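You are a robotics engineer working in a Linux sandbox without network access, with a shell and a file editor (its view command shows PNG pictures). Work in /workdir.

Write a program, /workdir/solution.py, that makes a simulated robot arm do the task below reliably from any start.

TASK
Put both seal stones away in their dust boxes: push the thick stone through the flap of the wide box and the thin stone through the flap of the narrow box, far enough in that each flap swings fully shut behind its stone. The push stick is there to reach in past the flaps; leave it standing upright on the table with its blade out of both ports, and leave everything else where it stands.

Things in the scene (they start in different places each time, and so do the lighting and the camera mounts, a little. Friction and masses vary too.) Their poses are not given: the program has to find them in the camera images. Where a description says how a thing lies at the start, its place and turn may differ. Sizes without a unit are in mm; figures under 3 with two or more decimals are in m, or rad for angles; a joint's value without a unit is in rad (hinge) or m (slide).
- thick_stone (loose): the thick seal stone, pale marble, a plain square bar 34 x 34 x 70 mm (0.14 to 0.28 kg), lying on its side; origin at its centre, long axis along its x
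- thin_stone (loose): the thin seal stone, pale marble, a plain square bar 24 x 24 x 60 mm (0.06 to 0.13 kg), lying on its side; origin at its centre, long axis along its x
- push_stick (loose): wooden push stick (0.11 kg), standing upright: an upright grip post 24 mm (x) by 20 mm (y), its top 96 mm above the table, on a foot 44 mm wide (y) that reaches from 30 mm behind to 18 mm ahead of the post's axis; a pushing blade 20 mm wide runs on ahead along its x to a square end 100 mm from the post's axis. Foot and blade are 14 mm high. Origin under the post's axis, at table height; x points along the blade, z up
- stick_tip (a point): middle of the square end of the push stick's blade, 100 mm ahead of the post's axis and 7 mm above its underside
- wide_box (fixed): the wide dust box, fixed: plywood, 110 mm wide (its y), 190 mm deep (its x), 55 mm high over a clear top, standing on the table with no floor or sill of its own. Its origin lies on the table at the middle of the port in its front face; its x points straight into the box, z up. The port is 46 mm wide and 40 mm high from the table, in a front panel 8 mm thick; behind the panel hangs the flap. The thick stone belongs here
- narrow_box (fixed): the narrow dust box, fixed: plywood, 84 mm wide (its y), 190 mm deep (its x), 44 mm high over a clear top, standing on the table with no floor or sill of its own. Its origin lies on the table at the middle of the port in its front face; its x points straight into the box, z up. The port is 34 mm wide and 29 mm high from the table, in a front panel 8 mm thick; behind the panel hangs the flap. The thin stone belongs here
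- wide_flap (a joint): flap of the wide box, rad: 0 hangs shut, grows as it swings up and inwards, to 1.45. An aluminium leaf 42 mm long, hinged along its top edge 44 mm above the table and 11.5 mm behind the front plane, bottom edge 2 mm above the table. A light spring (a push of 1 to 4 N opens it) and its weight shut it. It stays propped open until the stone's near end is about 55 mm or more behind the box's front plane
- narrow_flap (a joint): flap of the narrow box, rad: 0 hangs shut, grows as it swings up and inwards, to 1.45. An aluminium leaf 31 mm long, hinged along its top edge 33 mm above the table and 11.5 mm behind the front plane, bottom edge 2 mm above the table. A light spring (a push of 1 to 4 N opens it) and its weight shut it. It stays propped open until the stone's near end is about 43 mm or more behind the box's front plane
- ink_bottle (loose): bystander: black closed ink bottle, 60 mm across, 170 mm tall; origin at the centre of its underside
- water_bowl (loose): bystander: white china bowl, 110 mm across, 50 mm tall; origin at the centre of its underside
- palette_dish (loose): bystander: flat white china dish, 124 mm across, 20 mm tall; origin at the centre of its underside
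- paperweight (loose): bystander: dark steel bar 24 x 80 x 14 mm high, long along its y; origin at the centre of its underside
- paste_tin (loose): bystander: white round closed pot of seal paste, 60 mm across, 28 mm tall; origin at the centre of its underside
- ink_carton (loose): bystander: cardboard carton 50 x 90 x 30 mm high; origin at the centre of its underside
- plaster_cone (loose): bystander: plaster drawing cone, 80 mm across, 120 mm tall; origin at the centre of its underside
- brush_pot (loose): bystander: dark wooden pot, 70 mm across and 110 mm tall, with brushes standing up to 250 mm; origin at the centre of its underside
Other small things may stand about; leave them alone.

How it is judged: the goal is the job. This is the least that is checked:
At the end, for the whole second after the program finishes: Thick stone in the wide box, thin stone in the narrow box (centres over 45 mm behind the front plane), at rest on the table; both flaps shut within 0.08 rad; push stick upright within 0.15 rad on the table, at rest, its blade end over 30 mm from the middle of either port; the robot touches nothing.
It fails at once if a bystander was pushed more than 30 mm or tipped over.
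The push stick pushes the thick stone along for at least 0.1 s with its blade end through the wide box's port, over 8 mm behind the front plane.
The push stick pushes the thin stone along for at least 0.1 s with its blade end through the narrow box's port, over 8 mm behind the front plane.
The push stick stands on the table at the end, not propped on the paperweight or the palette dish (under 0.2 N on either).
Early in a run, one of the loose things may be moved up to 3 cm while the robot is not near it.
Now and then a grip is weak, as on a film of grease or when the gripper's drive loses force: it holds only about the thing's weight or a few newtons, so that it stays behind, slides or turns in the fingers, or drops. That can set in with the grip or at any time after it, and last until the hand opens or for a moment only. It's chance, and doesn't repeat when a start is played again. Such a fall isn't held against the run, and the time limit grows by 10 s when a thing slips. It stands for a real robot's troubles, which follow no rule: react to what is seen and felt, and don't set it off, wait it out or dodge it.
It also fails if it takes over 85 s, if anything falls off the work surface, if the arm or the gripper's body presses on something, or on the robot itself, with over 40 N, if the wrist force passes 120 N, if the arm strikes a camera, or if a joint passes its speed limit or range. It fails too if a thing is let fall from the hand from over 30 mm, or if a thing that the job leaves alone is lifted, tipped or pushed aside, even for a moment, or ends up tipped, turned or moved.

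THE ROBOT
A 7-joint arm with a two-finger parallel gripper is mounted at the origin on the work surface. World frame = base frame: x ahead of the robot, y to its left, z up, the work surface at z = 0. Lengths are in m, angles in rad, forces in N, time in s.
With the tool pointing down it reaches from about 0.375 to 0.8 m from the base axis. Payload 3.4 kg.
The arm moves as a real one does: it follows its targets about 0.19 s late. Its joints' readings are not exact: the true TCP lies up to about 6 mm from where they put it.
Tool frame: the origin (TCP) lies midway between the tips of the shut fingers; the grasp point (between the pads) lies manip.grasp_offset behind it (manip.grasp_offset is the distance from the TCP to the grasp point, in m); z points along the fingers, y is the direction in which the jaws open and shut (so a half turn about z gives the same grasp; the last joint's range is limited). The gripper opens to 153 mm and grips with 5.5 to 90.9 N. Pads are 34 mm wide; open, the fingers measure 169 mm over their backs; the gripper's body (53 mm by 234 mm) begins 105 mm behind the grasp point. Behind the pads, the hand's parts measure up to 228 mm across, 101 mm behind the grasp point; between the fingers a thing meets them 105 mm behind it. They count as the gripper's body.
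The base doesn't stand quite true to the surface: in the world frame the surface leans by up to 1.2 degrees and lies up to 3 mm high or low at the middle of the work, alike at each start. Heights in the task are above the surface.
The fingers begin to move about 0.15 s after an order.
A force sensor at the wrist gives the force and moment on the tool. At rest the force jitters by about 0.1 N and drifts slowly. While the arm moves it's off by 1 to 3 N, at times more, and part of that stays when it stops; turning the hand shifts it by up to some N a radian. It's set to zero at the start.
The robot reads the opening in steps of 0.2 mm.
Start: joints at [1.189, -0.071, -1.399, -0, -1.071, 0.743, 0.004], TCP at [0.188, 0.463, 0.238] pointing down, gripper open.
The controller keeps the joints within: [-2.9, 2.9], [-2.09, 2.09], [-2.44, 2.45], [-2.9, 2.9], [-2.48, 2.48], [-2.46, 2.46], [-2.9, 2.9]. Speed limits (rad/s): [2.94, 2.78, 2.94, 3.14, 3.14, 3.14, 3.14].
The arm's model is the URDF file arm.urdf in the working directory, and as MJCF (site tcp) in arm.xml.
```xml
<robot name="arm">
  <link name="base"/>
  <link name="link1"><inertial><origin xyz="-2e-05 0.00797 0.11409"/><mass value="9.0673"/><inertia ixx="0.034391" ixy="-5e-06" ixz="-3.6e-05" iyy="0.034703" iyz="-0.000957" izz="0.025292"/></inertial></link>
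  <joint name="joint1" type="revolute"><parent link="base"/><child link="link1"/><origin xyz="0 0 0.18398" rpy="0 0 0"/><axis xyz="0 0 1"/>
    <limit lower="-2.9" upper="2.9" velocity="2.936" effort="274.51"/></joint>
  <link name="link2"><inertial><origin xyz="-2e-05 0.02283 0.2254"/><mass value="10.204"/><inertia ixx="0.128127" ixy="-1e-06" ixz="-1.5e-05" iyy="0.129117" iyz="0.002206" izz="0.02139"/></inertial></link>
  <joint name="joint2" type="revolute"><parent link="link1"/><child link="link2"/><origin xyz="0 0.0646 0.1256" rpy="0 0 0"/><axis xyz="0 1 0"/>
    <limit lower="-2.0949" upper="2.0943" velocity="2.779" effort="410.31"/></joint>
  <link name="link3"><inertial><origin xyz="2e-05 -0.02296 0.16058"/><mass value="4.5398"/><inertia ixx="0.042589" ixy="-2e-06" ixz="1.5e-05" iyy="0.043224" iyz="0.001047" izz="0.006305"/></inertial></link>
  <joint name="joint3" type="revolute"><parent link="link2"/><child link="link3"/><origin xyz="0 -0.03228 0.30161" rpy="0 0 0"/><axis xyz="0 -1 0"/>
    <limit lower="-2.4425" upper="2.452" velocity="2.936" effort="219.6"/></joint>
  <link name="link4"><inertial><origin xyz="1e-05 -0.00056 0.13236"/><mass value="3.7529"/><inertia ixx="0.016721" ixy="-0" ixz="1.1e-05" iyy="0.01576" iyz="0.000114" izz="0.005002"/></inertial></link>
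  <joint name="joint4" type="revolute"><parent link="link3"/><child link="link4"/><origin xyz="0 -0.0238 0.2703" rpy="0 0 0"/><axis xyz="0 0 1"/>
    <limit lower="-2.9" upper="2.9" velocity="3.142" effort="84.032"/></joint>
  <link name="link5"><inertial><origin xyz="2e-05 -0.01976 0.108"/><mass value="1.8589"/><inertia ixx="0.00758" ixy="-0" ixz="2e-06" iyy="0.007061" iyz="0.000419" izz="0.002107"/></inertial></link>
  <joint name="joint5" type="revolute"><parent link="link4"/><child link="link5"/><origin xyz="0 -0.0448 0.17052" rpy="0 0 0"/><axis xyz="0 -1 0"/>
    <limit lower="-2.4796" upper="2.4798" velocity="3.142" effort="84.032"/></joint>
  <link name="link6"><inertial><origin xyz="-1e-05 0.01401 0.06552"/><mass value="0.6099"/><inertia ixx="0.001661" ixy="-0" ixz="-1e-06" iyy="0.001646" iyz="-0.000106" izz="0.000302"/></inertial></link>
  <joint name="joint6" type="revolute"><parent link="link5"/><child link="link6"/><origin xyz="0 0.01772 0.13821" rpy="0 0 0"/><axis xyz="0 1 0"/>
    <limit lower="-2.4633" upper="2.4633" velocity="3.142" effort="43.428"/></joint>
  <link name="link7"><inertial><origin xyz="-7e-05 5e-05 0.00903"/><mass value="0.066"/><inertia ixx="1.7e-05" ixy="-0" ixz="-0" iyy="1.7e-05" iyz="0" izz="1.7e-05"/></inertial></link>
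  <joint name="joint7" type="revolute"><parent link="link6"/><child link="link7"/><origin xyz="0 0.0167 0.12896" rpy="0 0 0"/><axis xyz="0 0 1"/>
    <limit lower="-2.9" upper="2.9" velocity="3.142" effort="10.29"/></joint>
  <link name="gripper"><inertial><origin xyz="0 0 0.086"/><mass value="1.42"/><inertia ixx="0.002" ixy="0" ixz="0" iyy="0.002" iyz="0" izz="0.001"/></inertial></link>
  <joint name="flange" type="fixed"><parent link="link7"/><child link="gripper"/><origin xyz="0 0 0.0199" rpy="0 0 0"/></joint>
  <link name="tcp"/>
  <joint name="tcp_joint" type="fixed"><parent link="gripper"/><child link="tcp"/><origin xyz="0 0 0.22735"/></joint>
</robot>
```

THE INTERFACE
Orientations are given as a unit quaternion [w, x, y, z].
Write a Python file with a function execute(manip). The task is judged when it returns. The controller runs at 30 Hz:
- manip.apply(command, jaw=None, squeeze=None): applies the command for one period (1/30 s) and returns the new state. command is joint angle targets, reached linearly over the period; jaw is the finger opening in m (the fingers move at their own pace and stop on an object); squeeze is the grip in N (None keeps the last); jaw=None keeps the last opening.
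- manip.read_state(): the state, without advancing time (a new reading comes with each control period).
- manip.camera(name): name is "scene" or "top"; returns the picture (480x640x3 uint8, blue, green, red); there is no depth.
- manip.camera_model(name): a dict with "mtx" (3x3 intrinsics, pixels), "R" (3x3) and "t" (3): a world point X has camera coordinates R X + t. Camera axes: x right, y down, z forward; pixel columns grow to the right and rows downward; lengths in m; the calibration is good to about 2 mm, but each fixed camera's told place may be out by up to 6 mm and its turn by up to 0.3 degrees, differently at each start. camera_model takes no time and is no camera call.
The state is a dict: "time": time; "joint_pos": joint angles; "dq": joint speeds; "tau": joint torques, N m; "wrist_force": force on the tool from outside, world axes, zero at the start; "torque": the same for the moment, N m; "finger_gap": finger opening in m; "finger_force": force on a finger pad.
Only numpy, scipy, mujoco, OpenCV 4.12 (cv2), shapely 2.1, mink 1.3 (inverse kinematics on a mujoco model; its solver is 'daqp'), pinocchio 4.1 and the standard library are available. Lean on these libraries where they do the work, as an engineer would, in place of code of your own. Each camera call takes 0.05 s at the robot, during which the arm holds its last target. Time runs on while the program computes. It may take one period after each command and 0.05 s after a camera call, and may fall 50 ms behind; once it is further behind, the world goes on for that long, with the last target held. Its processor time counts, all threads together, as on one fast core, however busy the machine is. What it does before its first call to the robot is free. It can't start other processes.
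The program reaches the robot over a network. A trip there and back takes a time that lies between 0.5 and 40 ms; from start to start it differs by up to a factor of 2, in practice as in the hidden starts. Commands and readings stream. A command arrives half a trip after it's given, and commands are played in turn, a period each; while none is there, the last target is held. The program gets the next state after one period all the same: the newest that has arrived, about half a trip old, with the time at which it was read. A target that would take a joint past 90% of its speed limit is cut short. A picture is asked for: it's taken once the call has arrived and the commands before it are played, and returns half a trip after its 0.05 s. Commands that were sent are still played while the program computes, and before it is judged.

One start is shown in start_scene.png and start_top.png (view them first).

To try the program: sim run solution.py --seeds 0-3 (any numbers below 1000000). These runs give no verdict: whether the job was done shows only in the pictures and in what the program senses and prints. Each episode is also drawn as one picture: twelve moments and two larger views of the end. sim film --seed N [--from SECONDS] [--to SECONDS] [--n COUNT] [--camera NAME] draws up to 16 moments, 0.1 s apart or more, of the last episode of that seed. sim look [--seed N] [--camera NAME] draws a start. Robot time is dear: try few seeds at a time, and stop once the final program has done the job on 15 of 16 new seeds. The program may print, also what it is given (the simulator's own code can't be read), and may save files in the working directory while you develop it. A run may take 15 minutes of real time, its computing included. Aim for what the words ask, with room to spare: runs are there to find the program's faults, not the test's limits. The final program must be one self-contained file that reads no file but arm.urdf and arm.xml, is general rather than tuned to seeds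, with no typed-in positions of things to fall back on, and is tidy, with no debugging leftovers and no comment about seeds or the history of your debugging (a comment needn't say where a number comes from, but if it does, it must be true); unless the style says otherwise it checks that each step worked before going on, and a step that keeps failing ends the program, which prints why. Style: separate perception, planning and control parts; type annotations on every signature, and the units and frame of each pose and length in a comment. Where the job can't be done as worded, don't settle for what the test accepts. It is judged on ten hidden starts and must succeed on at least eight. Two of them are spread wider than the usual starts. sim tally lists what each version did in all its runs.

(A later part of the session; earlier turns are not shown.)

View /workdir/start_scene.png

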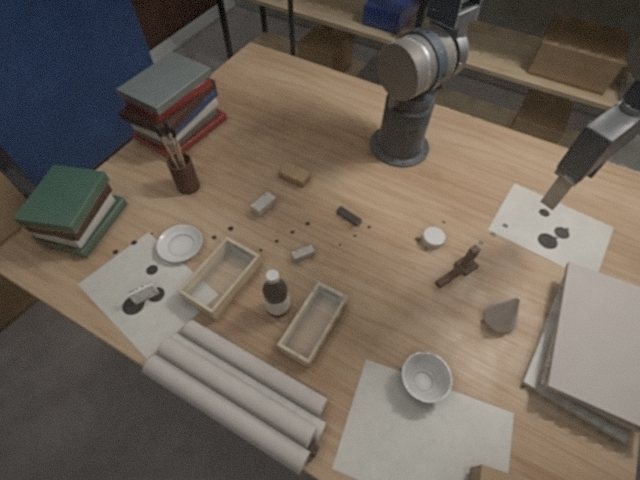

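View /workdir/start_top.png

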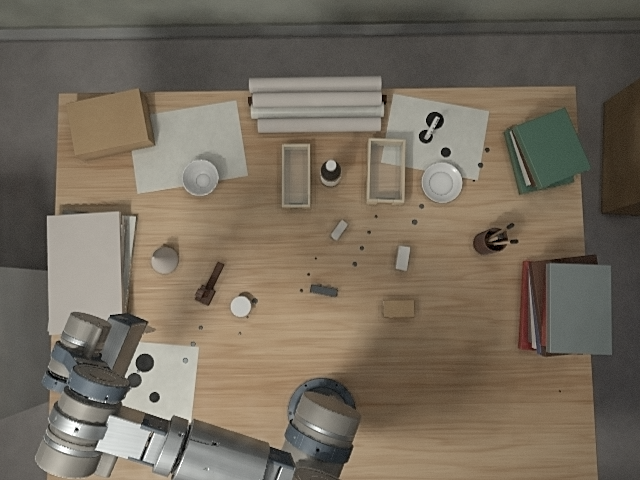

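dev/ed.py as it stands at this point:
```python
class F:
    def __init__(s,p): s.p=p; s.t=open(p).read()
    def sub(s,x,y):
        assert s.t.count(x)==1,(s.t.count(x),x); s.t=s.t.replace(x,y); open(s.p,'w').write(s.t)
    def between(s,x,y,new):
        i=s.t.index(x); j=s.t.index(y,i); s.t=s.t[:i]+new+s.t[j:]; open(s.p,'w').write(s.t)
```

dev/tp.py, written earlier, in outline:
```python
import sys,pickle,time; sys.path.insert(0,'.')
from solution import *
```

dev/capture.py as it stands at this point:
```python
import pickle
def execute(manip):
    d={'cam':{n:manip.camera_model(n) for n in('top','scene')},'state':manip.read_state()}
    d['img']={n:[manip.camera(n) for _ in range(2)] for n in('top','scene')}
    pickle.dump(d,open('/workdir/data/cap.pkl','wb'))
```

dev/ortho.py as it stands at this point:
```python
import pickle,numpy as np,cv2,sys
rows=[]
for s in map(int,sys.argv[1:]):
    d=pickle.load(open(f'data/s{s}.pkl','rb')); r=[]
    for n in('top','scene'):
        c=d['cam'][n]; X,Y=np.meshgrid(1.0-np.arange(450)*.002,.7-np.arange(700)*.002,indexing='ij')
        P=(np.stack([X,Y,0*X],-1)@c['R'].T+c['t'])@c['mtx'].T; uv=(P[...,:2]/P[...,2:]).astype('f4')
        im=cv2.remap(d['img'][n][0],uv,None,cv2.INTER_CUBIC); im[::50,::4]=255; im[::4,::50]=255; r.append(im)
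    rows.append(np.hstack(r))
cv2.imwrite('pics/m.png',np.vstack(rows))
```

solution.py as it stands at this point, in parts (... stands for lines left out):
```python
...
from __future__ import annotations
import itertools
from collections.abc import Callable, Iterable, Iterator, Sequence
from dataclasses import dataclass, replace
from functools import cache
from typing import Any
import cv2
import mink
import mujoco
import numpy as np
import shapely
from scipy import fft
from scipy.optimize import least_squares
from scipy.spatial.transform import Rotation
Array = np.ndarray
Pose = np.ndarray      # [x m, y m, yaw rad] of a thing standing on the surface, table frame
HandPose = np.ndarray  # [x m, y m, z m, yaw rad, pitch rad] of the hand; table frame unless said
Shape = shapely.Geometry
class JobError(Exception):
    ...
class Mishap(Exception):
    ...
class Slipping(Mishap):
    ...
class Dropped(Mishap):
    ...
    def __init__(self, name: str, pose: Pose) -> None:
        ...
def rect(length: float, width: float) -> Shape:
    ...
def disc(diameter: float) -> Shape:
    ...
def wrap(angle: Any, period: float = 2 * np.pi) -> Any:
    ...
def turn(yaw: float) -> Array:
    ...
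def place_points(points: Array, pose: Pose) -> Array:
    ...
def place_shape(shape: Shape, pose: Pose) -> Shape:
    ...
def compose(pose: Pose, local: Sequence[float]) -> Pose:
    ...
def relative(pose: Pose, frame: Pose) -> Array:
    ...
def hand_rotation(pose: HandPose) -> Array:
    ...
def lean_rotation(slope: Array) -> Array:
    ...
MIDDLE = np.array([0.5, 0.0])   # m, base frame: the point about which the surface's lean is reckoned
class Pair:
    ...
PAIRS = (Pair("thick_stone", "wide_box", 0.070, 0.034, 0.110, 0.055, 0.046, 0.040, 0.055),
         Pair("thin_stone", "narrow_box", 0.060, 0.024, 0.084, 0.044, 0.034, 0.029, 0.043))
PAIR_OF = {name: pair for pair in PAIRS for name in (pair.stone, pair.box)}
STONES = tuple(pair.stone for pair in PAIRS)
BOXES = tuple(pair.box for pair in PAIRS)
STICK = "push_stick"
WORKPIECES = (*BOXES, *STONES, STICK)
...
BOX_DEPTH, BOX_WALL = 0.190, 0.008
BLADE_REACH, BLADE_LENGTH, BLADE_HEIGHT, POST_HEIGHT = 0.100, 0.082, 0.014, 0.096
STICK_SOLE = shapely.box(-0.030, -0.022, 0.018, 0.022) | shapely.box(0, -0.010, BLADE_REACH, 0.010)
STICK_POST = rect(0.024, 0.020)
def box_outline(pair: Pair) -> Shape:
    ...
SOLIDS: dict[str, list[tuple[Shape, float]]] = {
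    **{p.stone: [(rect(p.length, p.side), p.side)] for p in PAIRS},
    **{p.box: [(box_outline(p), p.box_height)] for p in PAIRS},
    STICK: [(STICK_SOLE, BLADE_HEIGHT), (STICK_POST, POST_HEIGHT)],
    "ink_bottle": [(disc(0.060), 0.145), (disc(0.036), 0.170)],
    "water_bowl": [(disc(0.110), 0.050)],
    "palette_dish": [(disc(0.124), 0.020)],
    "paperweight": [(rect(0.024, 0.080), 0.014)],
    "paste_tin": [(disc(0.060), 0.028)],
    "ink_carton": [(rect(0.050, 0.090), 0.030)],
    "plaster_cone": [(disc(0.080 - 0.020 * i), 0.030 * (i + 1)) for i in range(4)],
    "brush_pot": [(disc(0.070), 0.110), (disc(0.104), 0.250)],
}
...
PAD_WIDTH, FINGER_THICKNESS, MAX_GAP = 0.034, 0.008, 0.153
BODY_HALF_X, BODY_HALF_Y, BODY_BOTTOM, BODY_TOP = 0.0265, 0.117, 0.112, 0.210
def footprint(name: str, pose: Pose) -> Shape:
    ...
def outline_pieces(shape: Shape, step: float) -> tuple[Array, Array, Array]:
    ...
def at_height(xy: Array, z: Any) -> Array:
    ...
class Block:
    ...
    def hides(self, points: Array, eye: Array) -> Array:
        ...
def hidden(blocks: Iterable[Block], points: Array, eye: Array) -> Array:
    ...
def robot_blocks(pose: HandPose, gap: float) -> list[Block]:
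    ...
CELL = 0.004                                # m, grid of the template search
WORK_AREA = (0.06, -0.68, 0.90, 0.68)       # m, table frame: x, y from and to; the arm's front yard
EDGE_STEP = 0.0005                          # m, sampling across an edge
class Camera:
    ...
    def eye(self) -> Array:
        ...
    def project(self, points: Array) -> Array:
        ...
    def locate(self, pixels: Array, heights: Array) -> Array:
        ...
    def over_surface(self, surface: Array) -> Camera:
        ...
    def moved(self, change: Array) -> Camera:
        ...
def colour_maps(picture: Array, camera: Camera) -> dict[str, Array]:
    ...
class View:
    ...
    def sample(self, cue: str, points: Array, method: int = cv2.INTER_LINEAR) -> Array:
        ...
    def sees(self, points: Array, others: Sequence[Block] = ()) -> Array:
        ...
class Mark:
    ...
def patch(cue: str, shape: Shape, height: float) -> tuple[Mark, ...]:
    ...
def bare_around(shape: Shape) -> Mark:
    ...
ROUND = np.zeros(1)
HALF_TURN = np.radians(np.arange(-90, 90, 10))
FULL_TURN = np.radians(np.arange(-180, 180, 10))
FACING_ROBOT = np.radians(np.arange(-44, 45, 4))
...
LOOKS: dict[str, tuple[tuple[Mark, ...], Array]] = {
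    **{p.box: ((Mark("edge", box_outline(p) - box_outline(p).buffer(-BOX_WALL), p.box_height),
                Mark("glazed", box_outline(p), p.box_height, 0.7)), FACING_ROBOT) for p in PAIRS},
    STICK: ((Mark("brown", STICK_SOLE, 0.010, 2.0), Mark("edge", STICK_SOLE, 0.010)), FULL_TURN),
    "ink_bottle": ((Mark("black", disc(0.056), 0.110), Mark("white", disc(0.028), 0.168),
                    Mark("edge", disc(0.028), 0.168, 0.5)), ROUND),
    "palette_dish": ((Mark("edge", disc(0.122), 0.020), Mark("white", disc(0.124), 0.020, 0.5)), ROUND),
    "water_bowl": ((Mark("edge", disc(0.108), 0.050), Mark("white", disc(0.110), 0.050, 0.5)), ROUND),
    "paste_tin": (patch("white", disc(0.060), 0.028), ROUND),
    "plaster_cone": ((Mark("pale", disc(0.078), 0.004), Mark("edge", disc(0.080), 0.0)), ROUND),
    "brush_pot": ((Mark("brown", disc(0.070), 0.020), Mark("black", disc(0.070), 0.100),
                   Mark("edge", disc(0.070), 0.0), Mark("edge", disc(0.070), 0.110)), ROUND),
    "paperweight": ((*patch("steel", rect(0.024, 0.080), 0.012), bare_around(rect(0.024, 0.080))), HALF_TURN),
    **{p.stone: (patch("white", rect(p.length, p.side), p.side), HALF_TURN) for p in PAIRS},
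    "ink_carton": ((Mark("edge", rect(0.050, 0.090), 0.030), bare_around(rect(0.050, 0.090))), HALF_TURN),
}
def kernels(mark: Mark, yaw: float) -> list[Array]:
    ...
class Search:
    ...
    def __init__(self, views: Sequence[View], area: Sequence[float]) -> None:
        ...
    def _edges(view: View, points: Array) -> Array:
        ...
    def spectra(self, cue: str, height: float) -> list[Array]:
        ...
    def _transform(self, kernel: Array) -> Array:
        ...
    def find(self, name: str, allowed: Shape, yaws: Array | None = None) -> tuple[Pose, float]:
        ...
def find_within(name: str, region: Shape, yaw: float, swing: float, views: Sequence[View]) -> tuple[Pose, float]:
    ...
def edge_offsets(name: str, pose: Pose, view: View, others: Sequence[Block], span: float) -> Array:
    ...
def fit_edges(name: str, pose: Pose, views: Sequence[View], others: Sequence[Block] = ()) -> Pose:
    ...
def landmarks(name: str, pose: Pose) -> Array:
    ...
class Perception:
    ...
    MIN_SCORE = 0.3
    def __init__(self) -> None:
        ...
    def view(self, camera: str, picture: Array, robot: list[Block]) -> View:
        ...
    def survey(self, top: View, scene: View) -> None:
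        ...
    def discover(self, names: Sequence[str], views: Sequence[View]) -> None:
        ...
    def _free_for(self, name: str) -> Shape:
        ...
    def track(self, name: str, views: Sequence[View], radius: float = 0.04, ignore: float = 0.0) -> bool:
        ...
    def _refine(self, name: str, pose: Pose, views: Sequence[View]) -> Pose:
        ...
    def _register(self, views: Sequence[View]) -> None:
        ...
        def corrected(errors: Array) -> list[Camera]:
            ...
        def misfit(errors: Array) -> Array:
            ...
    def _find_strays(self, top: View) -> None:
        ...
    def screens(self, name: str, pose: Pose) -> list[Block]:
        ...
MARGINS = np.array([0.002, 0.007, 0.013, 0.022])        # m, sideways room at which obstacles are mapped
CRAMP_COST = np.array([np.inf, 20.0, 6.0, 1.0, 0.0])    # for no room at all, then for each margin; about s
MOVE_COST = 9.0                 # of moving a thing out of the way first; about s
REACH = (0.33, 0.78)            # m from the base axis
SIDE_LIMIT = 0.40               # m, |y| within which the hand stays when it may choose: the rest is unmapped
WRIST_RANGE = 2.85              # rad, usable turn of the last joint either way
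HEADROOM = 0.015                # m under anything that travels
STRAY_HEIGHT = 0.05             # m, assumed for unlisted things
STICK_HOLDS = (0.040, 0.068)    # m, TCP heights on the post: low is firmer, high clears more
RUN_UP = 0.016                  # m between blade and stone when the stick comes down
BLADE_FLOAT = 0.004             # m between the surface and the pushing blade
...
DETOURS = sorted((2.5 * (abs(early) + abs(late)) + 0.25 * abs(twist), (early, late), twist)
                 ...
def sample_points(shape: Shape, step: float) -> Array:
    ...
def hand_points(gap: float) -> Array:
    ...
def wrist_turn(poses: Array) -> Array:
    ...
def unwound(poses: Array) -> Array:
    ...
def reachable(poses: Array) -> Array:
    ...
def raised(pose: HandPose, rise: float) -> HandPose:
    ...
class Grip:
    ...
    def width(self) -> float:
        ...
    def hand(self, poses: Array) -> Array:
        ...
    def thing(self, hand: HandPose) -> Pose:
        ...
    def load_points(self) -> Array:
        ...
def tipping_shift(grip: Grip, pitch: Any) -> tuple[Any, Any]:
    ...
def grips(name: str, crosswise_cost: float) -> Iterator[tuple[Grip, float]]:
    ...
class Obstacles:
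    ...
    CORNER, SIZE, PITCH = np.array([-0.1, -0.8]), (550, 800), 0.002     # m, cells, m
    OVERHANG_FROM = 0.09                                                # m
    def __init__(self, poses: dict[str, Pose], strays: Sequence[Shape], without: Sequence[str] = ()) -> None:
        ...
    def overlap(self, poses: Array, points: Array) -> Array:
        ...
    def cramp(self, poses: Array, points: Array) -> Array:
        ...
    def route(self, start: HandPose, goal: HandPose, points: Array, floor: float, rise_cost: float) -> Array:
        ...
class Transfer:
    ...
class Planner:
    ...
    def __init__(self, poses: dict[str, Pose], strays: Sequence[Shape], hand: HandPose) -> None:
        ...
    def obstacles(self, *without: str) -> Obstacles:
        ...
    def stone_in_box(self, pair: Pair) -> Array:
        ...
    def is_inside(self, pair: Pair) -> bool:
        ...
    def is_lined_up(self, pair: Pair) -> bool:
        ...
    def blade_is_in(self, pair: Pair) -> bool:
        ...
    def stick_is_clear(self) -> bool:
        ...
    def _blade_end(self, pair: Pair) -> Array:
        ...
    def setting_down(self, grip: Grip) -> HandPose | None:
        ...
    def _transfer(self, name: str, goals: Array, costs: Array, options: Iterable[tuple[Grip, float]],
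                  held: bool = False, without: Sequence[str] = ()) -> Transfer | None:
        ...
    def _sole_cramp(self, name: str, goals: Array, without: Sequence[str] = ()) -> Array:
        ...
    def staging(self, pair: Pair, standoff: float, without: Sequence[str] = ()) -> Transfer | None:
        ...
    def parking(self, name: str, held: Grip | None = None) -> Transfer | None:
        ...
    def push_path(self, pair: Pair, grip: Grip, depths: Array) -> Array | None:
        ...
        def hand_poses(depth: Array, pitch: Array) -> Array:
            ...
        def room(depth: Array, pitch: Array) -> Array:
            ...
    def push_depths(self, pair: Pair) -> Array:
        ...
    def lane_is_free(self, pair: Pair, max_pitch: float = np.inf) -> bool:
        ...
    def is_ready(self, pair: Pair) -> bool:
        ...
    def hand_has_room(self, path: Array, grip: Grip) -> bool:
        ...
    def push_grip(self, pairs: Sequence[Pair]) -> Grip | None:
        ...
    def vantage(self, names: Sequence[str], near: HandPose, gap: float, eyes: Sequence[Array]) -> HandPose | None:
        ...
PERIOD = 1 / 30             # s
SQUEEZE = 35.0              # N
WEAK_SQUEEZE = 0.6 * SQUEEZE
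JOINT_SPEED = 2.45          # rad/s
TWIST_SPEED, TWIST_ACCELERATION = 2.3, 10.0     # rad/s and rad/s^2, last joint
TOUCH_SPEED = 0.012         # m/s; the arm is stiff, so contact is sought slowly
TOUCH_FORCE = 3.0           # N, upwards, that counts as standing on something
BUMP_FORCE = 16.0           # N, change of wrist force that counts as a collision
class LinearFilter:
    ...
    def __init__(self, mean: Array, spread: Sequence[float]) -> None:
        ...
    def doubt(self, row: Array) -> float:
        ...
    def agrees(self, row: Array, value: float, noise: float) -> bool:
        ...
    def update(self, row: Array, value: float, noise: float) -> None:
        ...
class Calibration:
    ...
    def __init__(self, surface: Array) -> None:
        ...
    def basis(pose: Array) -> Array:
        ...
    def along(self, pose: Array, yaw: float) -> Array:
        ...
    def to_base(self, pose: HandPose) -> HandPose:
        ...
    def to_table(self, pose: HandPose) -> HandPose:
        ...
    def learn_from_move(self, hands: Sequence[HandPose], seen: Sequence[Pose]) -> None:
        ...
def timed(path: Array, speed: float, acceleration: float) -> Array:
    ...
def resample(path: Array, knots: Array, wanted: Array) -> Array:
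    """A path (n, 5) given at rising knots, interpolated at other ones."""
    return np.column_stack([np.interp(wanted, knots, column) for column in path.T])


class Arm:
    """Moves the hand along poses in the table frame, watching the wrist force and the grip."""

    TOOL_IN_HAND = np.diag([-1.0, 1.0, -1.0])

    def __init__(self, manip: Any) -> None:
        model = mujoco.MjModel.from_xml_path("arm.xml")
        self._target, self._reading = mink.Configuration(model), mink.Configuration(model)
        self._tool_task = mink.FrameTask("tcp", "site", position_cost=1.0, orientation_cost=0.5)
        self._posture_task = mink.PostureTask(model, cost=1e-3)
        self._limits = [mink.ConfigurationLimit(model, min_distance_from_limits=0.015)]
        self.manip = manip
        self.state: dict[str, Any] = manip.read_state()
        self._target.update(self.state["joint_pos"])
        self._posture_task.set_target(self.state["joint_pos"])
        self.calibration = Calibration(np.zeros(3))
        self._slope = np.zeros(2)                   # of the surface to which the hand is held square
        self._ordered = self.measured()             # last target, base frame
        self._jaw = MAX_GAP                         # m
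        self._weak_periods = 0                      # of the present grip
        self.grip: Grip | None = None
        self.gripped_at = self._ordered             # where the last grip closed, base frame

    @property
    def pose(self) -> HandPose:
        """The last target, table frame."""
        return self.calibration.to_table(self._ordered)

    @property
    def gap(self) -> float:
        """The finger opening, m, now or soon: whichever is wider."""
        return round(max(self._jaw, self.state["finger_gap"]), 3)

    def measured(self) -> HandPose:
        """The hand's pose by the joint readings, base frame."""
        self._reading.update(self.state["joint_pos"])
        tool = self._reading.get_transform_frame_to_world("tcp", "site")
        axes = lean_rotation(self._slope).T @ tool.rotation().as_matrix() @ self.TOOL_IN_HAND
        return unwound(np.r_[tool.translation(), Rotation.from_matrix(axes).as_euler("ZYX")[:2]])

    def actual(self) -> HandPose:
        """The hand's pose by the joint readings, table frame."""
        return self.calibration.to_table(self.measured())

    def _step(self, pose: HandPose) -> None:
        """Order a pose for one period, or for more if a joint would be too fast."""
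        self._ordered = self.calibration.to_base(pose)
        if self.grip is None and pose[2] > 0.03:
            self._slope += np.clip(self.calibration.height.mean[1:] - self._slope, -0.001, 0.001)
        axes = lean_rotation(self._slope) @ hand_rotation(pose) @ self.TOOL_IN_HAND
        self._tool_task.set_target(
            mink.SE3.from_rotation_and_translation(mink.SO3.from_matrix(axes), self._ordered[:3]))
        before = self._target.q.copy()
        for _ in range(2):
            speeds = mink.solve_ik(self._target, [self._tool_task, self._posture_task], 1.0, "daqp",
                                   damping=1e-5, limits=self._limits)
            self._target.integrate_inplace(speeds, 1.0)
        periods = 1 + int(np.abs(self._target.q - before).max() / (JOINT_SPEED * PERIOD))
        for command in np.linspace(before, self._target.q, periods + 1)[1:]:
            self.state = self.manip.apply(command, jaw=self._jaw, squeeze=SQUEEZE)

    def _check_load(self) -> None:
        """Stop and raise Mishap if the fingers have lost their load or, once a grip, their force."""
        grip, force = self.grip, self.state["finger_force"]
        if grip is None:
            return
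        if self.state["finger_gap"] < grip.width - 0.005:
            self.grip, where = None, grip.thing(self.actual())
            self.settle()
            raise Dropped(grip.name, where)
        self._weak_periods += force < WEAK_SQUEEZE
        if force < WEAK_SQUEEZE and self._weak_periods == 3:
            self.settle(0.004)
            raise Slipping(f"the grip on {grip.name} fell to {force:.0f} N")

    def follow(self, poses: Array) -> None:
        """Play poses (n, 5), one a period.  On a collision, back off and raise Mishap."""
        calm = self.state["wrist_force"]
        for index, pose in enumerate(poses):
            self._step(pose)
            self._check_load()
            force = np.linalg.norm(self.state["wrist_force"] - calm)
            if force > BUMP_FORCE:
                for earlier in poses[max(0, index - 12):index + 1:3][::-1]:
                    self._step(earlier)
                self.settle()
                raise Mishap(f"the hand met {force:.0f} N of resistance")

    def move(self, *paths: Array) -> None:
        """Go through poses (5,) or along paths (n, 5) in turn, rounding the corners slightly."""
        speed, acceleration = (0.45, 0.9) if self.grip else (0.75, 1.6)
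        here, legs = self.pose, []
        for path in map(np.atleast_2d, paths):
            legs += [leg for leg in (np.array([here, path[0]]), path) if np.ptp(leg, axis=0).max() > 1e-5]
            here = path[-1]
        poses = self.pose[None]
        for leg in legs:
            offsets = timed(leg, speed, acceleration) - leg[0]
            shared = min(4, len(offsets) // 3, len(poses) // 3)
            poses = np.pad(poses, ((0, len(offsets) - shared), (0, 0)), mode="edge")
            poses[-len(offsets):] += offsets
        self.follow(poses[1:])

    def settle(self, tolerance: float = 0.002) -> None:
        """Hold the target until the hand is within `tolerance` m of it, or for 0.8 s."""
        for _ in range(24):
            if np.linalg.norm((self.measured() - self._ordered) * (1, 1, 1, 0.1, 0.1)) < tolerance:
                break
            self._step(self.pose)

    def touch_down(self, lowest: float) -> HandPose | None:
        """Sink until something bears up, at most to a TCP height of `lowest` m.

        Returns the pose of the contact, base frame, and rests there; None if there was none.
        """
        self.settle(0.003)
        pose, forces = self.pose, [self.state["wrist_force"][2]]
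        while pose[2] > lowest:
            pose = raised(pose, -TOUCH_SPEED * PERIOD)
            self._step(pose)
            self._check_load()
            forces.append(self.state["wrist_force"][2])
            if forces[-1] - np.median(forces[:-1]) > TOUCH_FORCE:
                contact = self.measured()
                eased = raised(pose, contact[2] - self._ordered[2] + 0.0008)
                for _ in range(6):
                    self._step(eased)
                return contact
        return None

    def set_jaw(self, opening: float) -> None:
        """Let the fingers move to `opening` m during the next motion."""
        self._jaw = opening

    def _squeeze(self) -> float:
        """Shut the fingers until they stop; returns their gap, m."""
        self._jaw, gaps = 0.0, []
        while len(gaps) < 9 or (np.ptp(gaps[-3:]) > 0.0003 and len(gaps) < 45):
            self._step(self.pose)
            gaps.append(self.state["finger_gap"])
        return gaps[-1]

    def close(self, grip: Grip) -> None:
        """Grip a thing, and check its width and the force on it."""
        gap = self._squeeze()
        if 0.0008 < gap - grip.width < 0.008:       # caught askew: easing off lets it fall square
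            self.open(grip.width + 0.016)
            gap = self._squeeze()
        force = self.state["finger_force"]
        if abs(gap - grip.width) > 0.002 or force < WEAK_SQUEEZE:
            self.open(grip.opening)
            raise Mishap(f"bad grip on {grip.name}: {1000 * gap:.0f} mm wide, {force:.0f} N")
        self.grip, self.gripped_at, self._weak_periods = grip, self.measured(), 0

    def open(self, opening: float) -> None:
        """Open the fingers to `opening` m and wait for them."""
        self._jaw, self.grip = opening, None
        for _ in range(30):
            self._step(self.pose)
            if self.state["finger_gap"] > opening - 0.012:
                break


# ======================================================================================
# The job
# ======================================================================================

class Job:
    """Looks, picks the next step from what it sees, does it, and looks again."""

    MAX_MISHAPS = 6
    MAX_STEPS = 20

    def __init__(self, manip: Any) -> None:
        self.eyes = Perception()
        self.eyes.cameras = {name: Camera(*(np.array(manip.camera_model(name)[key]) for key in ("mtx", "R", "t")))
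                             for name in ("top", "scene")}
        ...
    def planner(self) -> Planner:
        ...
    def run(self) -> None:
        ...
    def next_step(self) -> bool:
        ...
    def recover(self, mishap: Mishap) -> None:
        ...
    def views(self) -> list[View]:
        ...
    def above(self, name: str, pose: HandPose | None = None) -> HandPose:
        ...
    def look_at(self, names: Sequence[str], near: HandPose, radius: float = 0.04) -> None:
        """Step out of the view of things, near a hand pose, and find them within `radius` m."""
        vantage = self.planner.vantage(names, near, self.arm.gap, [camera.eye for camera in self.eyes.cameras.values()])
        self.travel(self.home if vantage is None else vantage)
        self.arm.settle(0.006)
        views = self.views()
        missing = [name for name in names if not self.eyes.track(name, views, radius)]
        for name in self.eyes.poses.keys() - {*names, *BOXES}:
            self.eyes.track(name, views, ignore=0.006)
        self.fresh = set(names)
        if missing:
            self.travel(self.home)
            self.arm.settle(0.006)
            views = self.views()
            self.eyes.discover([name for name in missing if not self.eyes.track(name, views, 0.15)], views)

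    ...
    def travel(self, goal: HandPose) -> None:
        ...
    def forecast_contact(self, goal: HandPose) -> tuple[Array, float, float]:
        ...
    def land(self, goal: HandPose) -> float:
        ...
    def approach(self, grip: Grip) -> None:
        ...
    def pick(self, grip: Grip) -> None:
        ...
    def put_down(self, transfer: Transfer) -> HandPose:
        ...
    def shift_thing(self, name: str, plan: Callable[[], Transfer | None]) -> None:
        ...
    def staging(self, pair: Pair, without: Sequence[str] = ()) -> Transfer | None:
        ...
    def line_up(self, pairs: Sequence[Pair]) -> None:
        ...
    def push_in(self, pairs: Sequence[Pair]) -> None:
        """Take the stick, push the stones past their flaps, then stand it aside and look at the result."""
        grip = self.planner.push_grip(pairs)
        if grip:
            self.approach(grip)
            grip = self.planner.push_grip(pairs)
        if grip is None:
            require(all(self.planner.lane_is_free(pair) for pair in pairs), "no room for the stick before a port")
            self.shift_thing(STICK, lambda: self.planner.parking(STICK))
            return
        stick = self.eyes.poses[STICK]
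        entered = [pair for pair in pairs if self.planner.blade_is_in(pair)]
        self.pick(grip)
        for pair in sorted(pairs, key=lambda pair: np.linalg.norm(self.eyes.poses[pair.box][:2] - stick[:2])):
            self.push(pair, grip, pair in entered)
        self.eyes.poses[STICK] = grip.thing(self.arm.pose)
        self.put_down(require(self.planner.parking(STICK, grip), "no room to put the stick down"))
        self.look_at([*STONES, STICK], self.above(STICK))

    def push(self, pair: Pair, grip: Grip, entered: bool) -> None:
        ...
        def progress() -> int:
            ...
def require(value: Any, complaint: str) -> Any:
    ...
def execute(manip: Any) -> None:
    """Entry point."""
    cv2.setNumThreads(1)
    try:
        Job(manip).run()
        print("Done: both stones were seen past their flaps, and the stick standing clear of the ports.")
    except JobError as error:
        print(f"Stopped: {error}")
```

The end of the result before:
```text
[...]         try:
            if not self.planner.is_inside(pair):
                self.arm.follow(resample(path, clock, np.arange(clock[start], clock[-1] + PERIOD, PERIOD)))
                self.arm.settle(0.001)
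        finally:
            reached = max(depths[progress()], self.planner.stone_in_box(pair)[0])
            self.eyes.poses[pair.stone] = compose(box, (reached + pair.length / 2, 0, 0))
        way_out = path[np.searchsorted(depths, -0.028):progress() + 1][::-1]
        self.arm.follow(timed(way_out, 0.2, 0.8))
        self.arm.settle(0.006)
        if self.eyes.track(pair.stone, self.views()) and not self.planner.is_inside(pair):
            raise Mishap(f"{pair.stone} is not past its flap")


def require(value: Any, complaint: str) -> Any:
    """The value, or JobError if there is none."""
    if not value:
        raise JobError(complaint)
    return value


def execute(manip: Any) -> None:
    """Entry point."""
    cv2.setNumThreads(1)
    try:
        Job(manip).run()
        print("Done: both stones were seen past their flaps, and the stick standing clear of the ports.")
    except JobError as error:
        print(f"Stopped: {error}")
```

```bash
cd /workdir; python - <<'E'
import sys; sys.path.insert(0,'dev')
from ed import F
e=F('src/e_job.py')
e.sub('''            self.approach(grip)
            grip = self.planner.push_grip(pairs)
''','''            self.approach(grip)
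            if not all(self.planner.is_lined_up(pair) for pair in pairs):
                return
            grip = self.planner.push_grip(pairs)
''')
e.sub('''            self.eyes.discover([name for name in missing if not self.eyes.track(name, views, 0.15)], views)
''','''            lost = [name for name in missing if not self.eyes.track(name, views, 0.15)]
            if any(pair.stone in lost and self.planner.is_inside(pair) for pair in PAIRS):
                raise JobError("a stone that was pushed in can't be seen in its box")
            self.eyes.discover(lost, views)
''')
e.sub("MAX_MISHAPS = 6\n    MAX_STEPS = 20","MAX_MISHAPS = 7\n    MAX_STEPS = 22")
e.between("    try:\n        Job(manip).run()","    except JobError",'''    job = Job(manip)
    try:
        job.run()
''')
e.sub('''        print(f"Stopped: {error}")
''','''        print(f"Stopped: {error}")
        return
    for pair in PAIRS:
        print(f"Done: {pair.stone} is {1000 * job.planner.stone_in_box(pair)[0]:.0f} mm into {pair.box}, "
              f"whose flap shuts from {1000 * pair.shut_depth:.0f} mm")
''')
E
sh dev/mk; OMP_NUM_THREADS=1 python - <<'E'
import sys; sys.path.insert(0,'dev')
from tp import *
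G={}
for s in range(24):
    d,P,V=load(s); se=Search(V,WORK_AREA); assert len(P.poses)==13
    for n in P.poses: G.setdefault(n,[]).append((P.scores[n],se.find(n,P._free_for(n))[1]))
for n,g in G.items(): g=np.array(g); print('%-13s true min %.2f  rival max %.2f  least lead %.2f'%(n,g[:,0].min(),g[:,1].max(),(g[:,0]-g[:,1]).min()))
E
cat > dev/chk.py <<'E'
# start and end top views side by side, plus their edges overlaid (magenta/green = changed)
import sys,glob,subprocess,cv2,numpy as np,os
rows=[]
for s in sys.argv[1:]:
    subprocess.run(['sim','look','--seed',s,'--camera','top'],capture_output=True)
    a=cv2.resize(cv2.imread(f'pics/look_{s}.png'),(600,450),interpolation=cv2.INTER_AREA); F=cv2.imread(max(glob.glob(f'pics/film_*_{s}.png'),key=os.path.getmtime)); b=F[675:,:600]
    ga,gb=[cv2.cvtColor(x,6) for x in(a,b)]
    r=np.hstack([b[95:335,110:520],np.dstack([ga,gb,ga])[95:335,110:520],F[675+140:675+380,600+110:600+520]]); rows.append(cv2.resize(r,None,fx=1.5,fy=1.5,interpolation=2))
cv2.imwrite('pics/m.png',np.vstack(rows))
E
sim run solution.py --seeds 100-103; python dev/chk.py 100 101 102 103
```

View /workdir/pics/m.png

```text
narrow_box    true min 0.54  rival max 0.62  least lead 0.05
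wide_box      true min 0.64  rival max 0.64  least lead 0.12
paste_tin     true min 0.62  rival max 0.37  least lead 0.26
thick_stone   true min 0.67  rival max 0.59  least lead 0.14
paperweight   true min 0.63  rival max 0.58  least lead 0.13
ink_bottle    true min 0.64  rival max 0.27  least lead 0.38
thin_stone    true min 0.66  rival max 0.61  least lead 0.16
palette_dish  true min 0.46  rival max 0.33  least lead 0.15
ink_carton    true min 0.56  rival max 0.56  least lead 0.04
push_stick    true min 0.53  rival max 0.53  least lead 0.08
water_bowl    true min 0.48  rival max 0.33  least lead 0.19
plaster_cone  true min 0.45  rival max 0.37  least lead 0.14
brush_pot     true min 0.37  rival max 0.23  least lead 0.15
seed 100: ran (52.99 s, 1.54 s of it while the program computed)
  peaks (forces smoothed over 0.04 s; joint_speed as a share of its limit): {'wrist_N': 22.12, 'joint_speed': 0.63}
  printed:
    Done: thick_stone is 67 mm into wide_box, whose flap shuts from 55 mm
    Done: thin_stone is 62 mm into narrow_box, whose flap shuts from 43 mm
seed 101: stopped at 3.95 s: the force at the wrist passed 120 N (3.95 s, 0.84 s of it while the program computed)
  peaks (forces smoothed over 0.04 s; joint_speed as a share of its limit): {'wrist_N': 139.5, 'joint_speed': 0.5}
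seed 102: ran (52.14 s, 1.59 s of it while the program computed)
  peaks (forces smoothed over 0.04 s; joint_speed as a share of its limit): {'wrist_N': 21.31, 'joint_speed': 0.64}
  printed:
    Done: thick_stone is 70 mm into wide_box, whose flap shuts from 55 mm
    Done: thin_stone is 62 mm into narrow_box, whose flap shuts from 43 mm
seed 103: ran (54.4 s, 1.67 s of it while the program computed)
  peaks (forces smoothed over 0.04 s; joint_speed as a share of its limit): {'wrist_N': 23.39, 'joint_speed': 0.66}
  printed:
    Done: thick_stone is 70 mm into wide_box, whose flap shuts from 55 mm
    Done: thin_stone is 66 mm into narrow_box, whose flap shuts from 43 mm
seed 100 drawn, picture: /workdir/pics/film_48_100.png
seed 101 drawn, picture: /workdir/pics/film_48_101.png
seed 102 drawn, picture: /workdir/pics/film_48_102.png
seed 103 drawn, picture: /workdir/pics/film_48_103.png
4 run
[ WARN:0@1.139] global loadsave.cpp:275 findDecoder imread_('pics/look_100.png'): can't open/read file: check file path/integrity
Traceback (most recent call last):
  File "/workdir/dev/chk.py", line 6, in <module>
    a=cv2.resize(cv2.imread(f'pics/look_{s}.png'),(600,450),interpolation=cv2.INTER_AREA); F=cv2.imread(max(glob.glob(f'pics/film_*_{s}.png'),key=os.path.getmtime)); b=F[675:,:600]
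cv2.error: OpenCV(4.12.0) /io/opencv/modules/imgproc/src/resize.cpp:4208: error: (-215:Assertion failed) !ssize.empty() in function 'resize'
```

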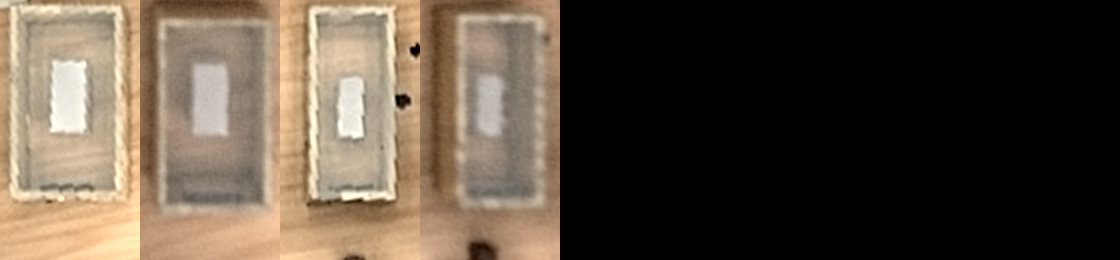

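View /workdir/pics/film_48_101.png

```bash
cd /workdir; sed -i "s/    subprocess.run(\['sim','look','--seed',s,'--camera','top'\],capture_output=True)/    f=subprocess.run(['sim','look','--seed',s,'--camera','top'],capture_output=True,text=True).stdout.split()[-1]/; s/f'pics\/look_{s}.png'/f/" dev/chk.py
sim run dev/capture.py --seeds 101 >/dev/null; mv data/cap.pkl data/s101.pkl
OMP_NUM_THREADS=1 python - <<'E'
import sys; sys.path.insert(0,'dev')
from tp import *
np.set_printoptions(precision=3)
d,P,V=load(101)
for n in P.poses: print(n,P.poses[n],'%.2f'%P.scores[n])
print(P.surface,P.share)
G={}
for s in range(24):
    d,P,V=load(s); se=Search(V,WORK_AREA); st=Search(V[:1],WORK_AREA)
    for n in P.poses: p,sc=(st if n in BOXES else se).find(n,P._free_for(n)); G.setdefault(n,[]).append((P.scores[n]-sc,s,sc,*p))
for n in (*WORKPIECES,'ink_carton','paperweight'): print(n);print(np.array(sorted(G[n]))[:5])
E
```

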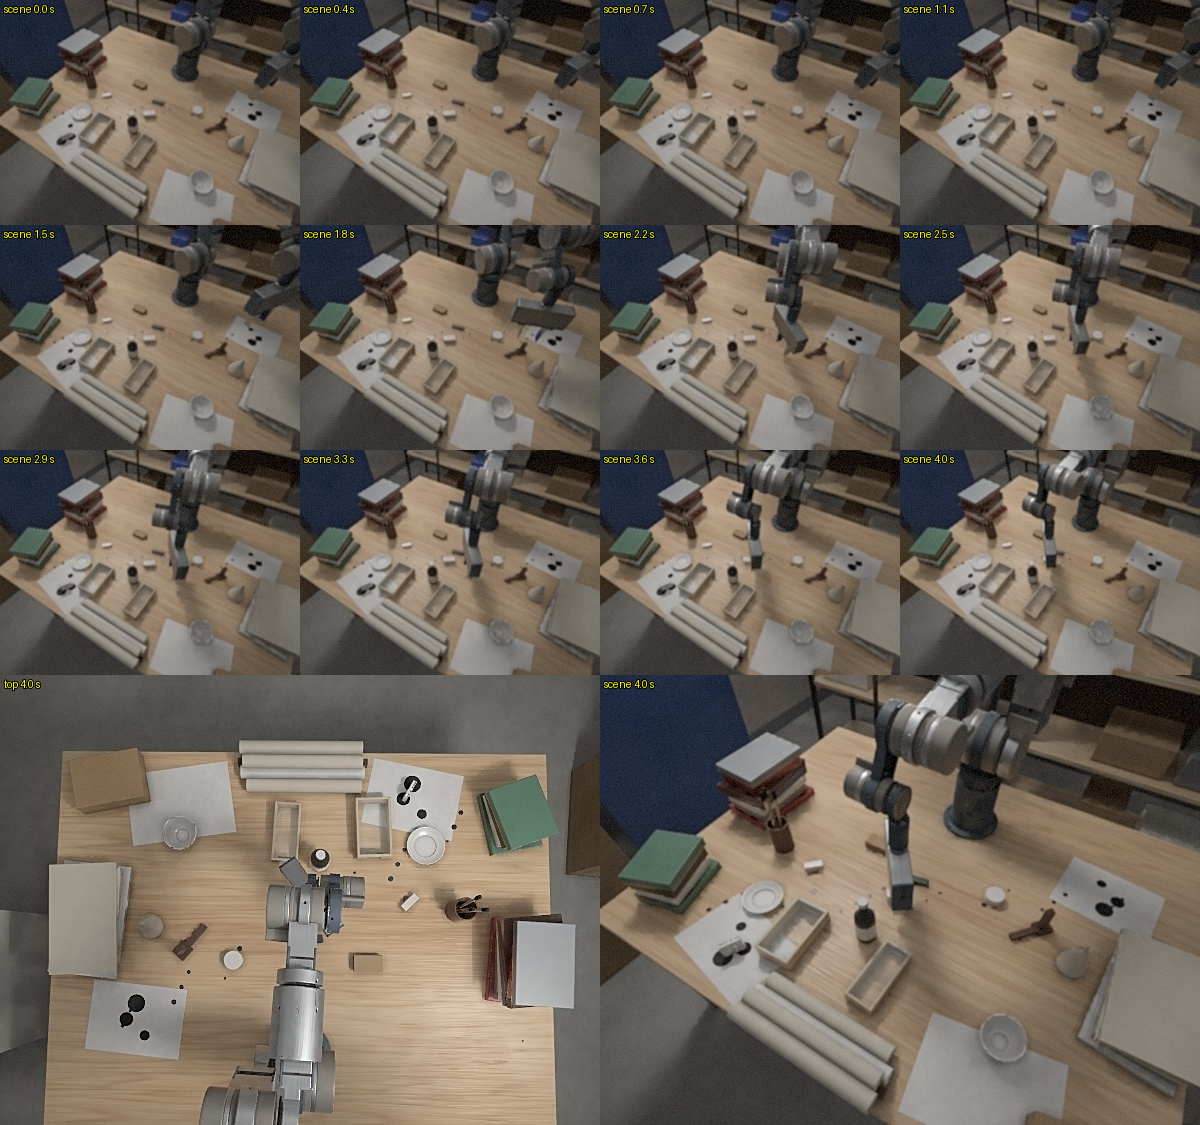

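```text
narrow_box [ 0.607  0.055 -0.052] 0.76
wide_box [ 0.622 -0.23   0.034] 0.69
paste_tin [0.292 0.21  0.   ] 0.88
paperweight [ 0.357 -0.03   0.175] 0.80
thick_stone [ 0.47  -0.029 -0.931] 0.79
thin_stone [ 0.483 -0.344 -0.808] 0.76
push_stick [ 0.324  0.372 -0.705] 0.74
palette_dish [ 0.665 -0.397  0.   ] 0.68
ink_carton [ 0.293 -0.21   0.   ] 0.68
water_bowl [0.688 0.391 0.   ] 0.66
ink_bottle [ 0.601 -0.058  0.   ] 0.62
plaster_cone [0.396 0.483 0.   ] 0.61
brush_pot [ 0.458 -0.494  0.   ] 0.47
[-0.     0.006 -0.003] [ 0.009 -0.004  0.001]
wide_box
[[ 0.055  3.     0.614  0.644 -0.096  0.   ]
 [ 0.09  19.     0.553  0.6   -0.244 -0.14 ]
 [ 0.098 10.     0.659  0.628  0.14  -0.14 ]
 [ 0.115  4.     0.617  0.632  0.18  -0.209]
 [ 0.119  2.     0.645  0.628  0.14  -0.14 ]]
narrow_box
[[ 0.072  4.     0.493  0.616 -0.256 -0.14 ]
 [ 0.077  8.     0.554  0.564 -0.24  -0.07 ]
 [ 0.098 19.     0.587  0.62   0.228  0.   ]
 [ 0.099  0.     0.665  0.624 -0.116  0.07 ]
 [ 0.1    6.     0.484  0.644 -0.22  -0.07 ]]
thick_stone
[[ 0.14  22.     0.525  0.852  0.144 -1.571]
 [ 0.151 17.     0.58   0.852  0.148 -1.571]
 [ 0.162  5.     0.592  0.852  0.144 -1.571]
 [ 0.182  7.     0.536  0.856  0.144 -1.571]
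 [ 0.189 11.     0.573  0.844  0.144 -1.571]]
thin_stone
[[ 0.157 16.     0.499  0.556  0.56   0.   ]
 [ 0.176  1.     0.606  0.552  0.564  0.   ]
 [ 0.179 10.     0.578  0.556  0.564  0.   ]
 [ 0.2    6.     0.556  0.556  0.56   0.   ]
 [ 0.21   7.     0.491  0.556  0.56   0.   ]]
push_stick
[[ 0.084 12.     0.442  0.204 -0.588  0.   ]
 [ 0.112  6.     0.507  0.204 -0.6    0.   ]
 [ 0.117  0.     0.448  0.196 -0.596  0.   ]
 [ 0.166 13.     0.49   0.2   -0.6    0.   ]
 [ 0.171 22.     0.486  0.192 -0.596  0.   ]]
ink_carton
[[ 0.037  2.     0.552  0.296  0.552 -1.571]
 [ 0.041 12.     0.539  0.856  0.136  0.   ]
 [ 0.051  0.     0.531  0.856  0.136  0.   ]
 [ 0.064  5.     0.542  0.328  0.552 -1.571]
 [ 0.064 13.     0.525  0.548  0.568 -1.571]]
paperweight
[[ 0.133 18.     0.499  0.676 -0.604 -1.396]
 [ 0.133 12.     0.535  0.792 -0.584 -1.396]
 [ 0.153 22.     0.543  0.784 -0.588 -1.396]
 [ 0.171  6.     0.536  0.68  -0.616 -1.396]
 [ 0.172  0.     0.551  0.408  0.576 -1.571]]
```

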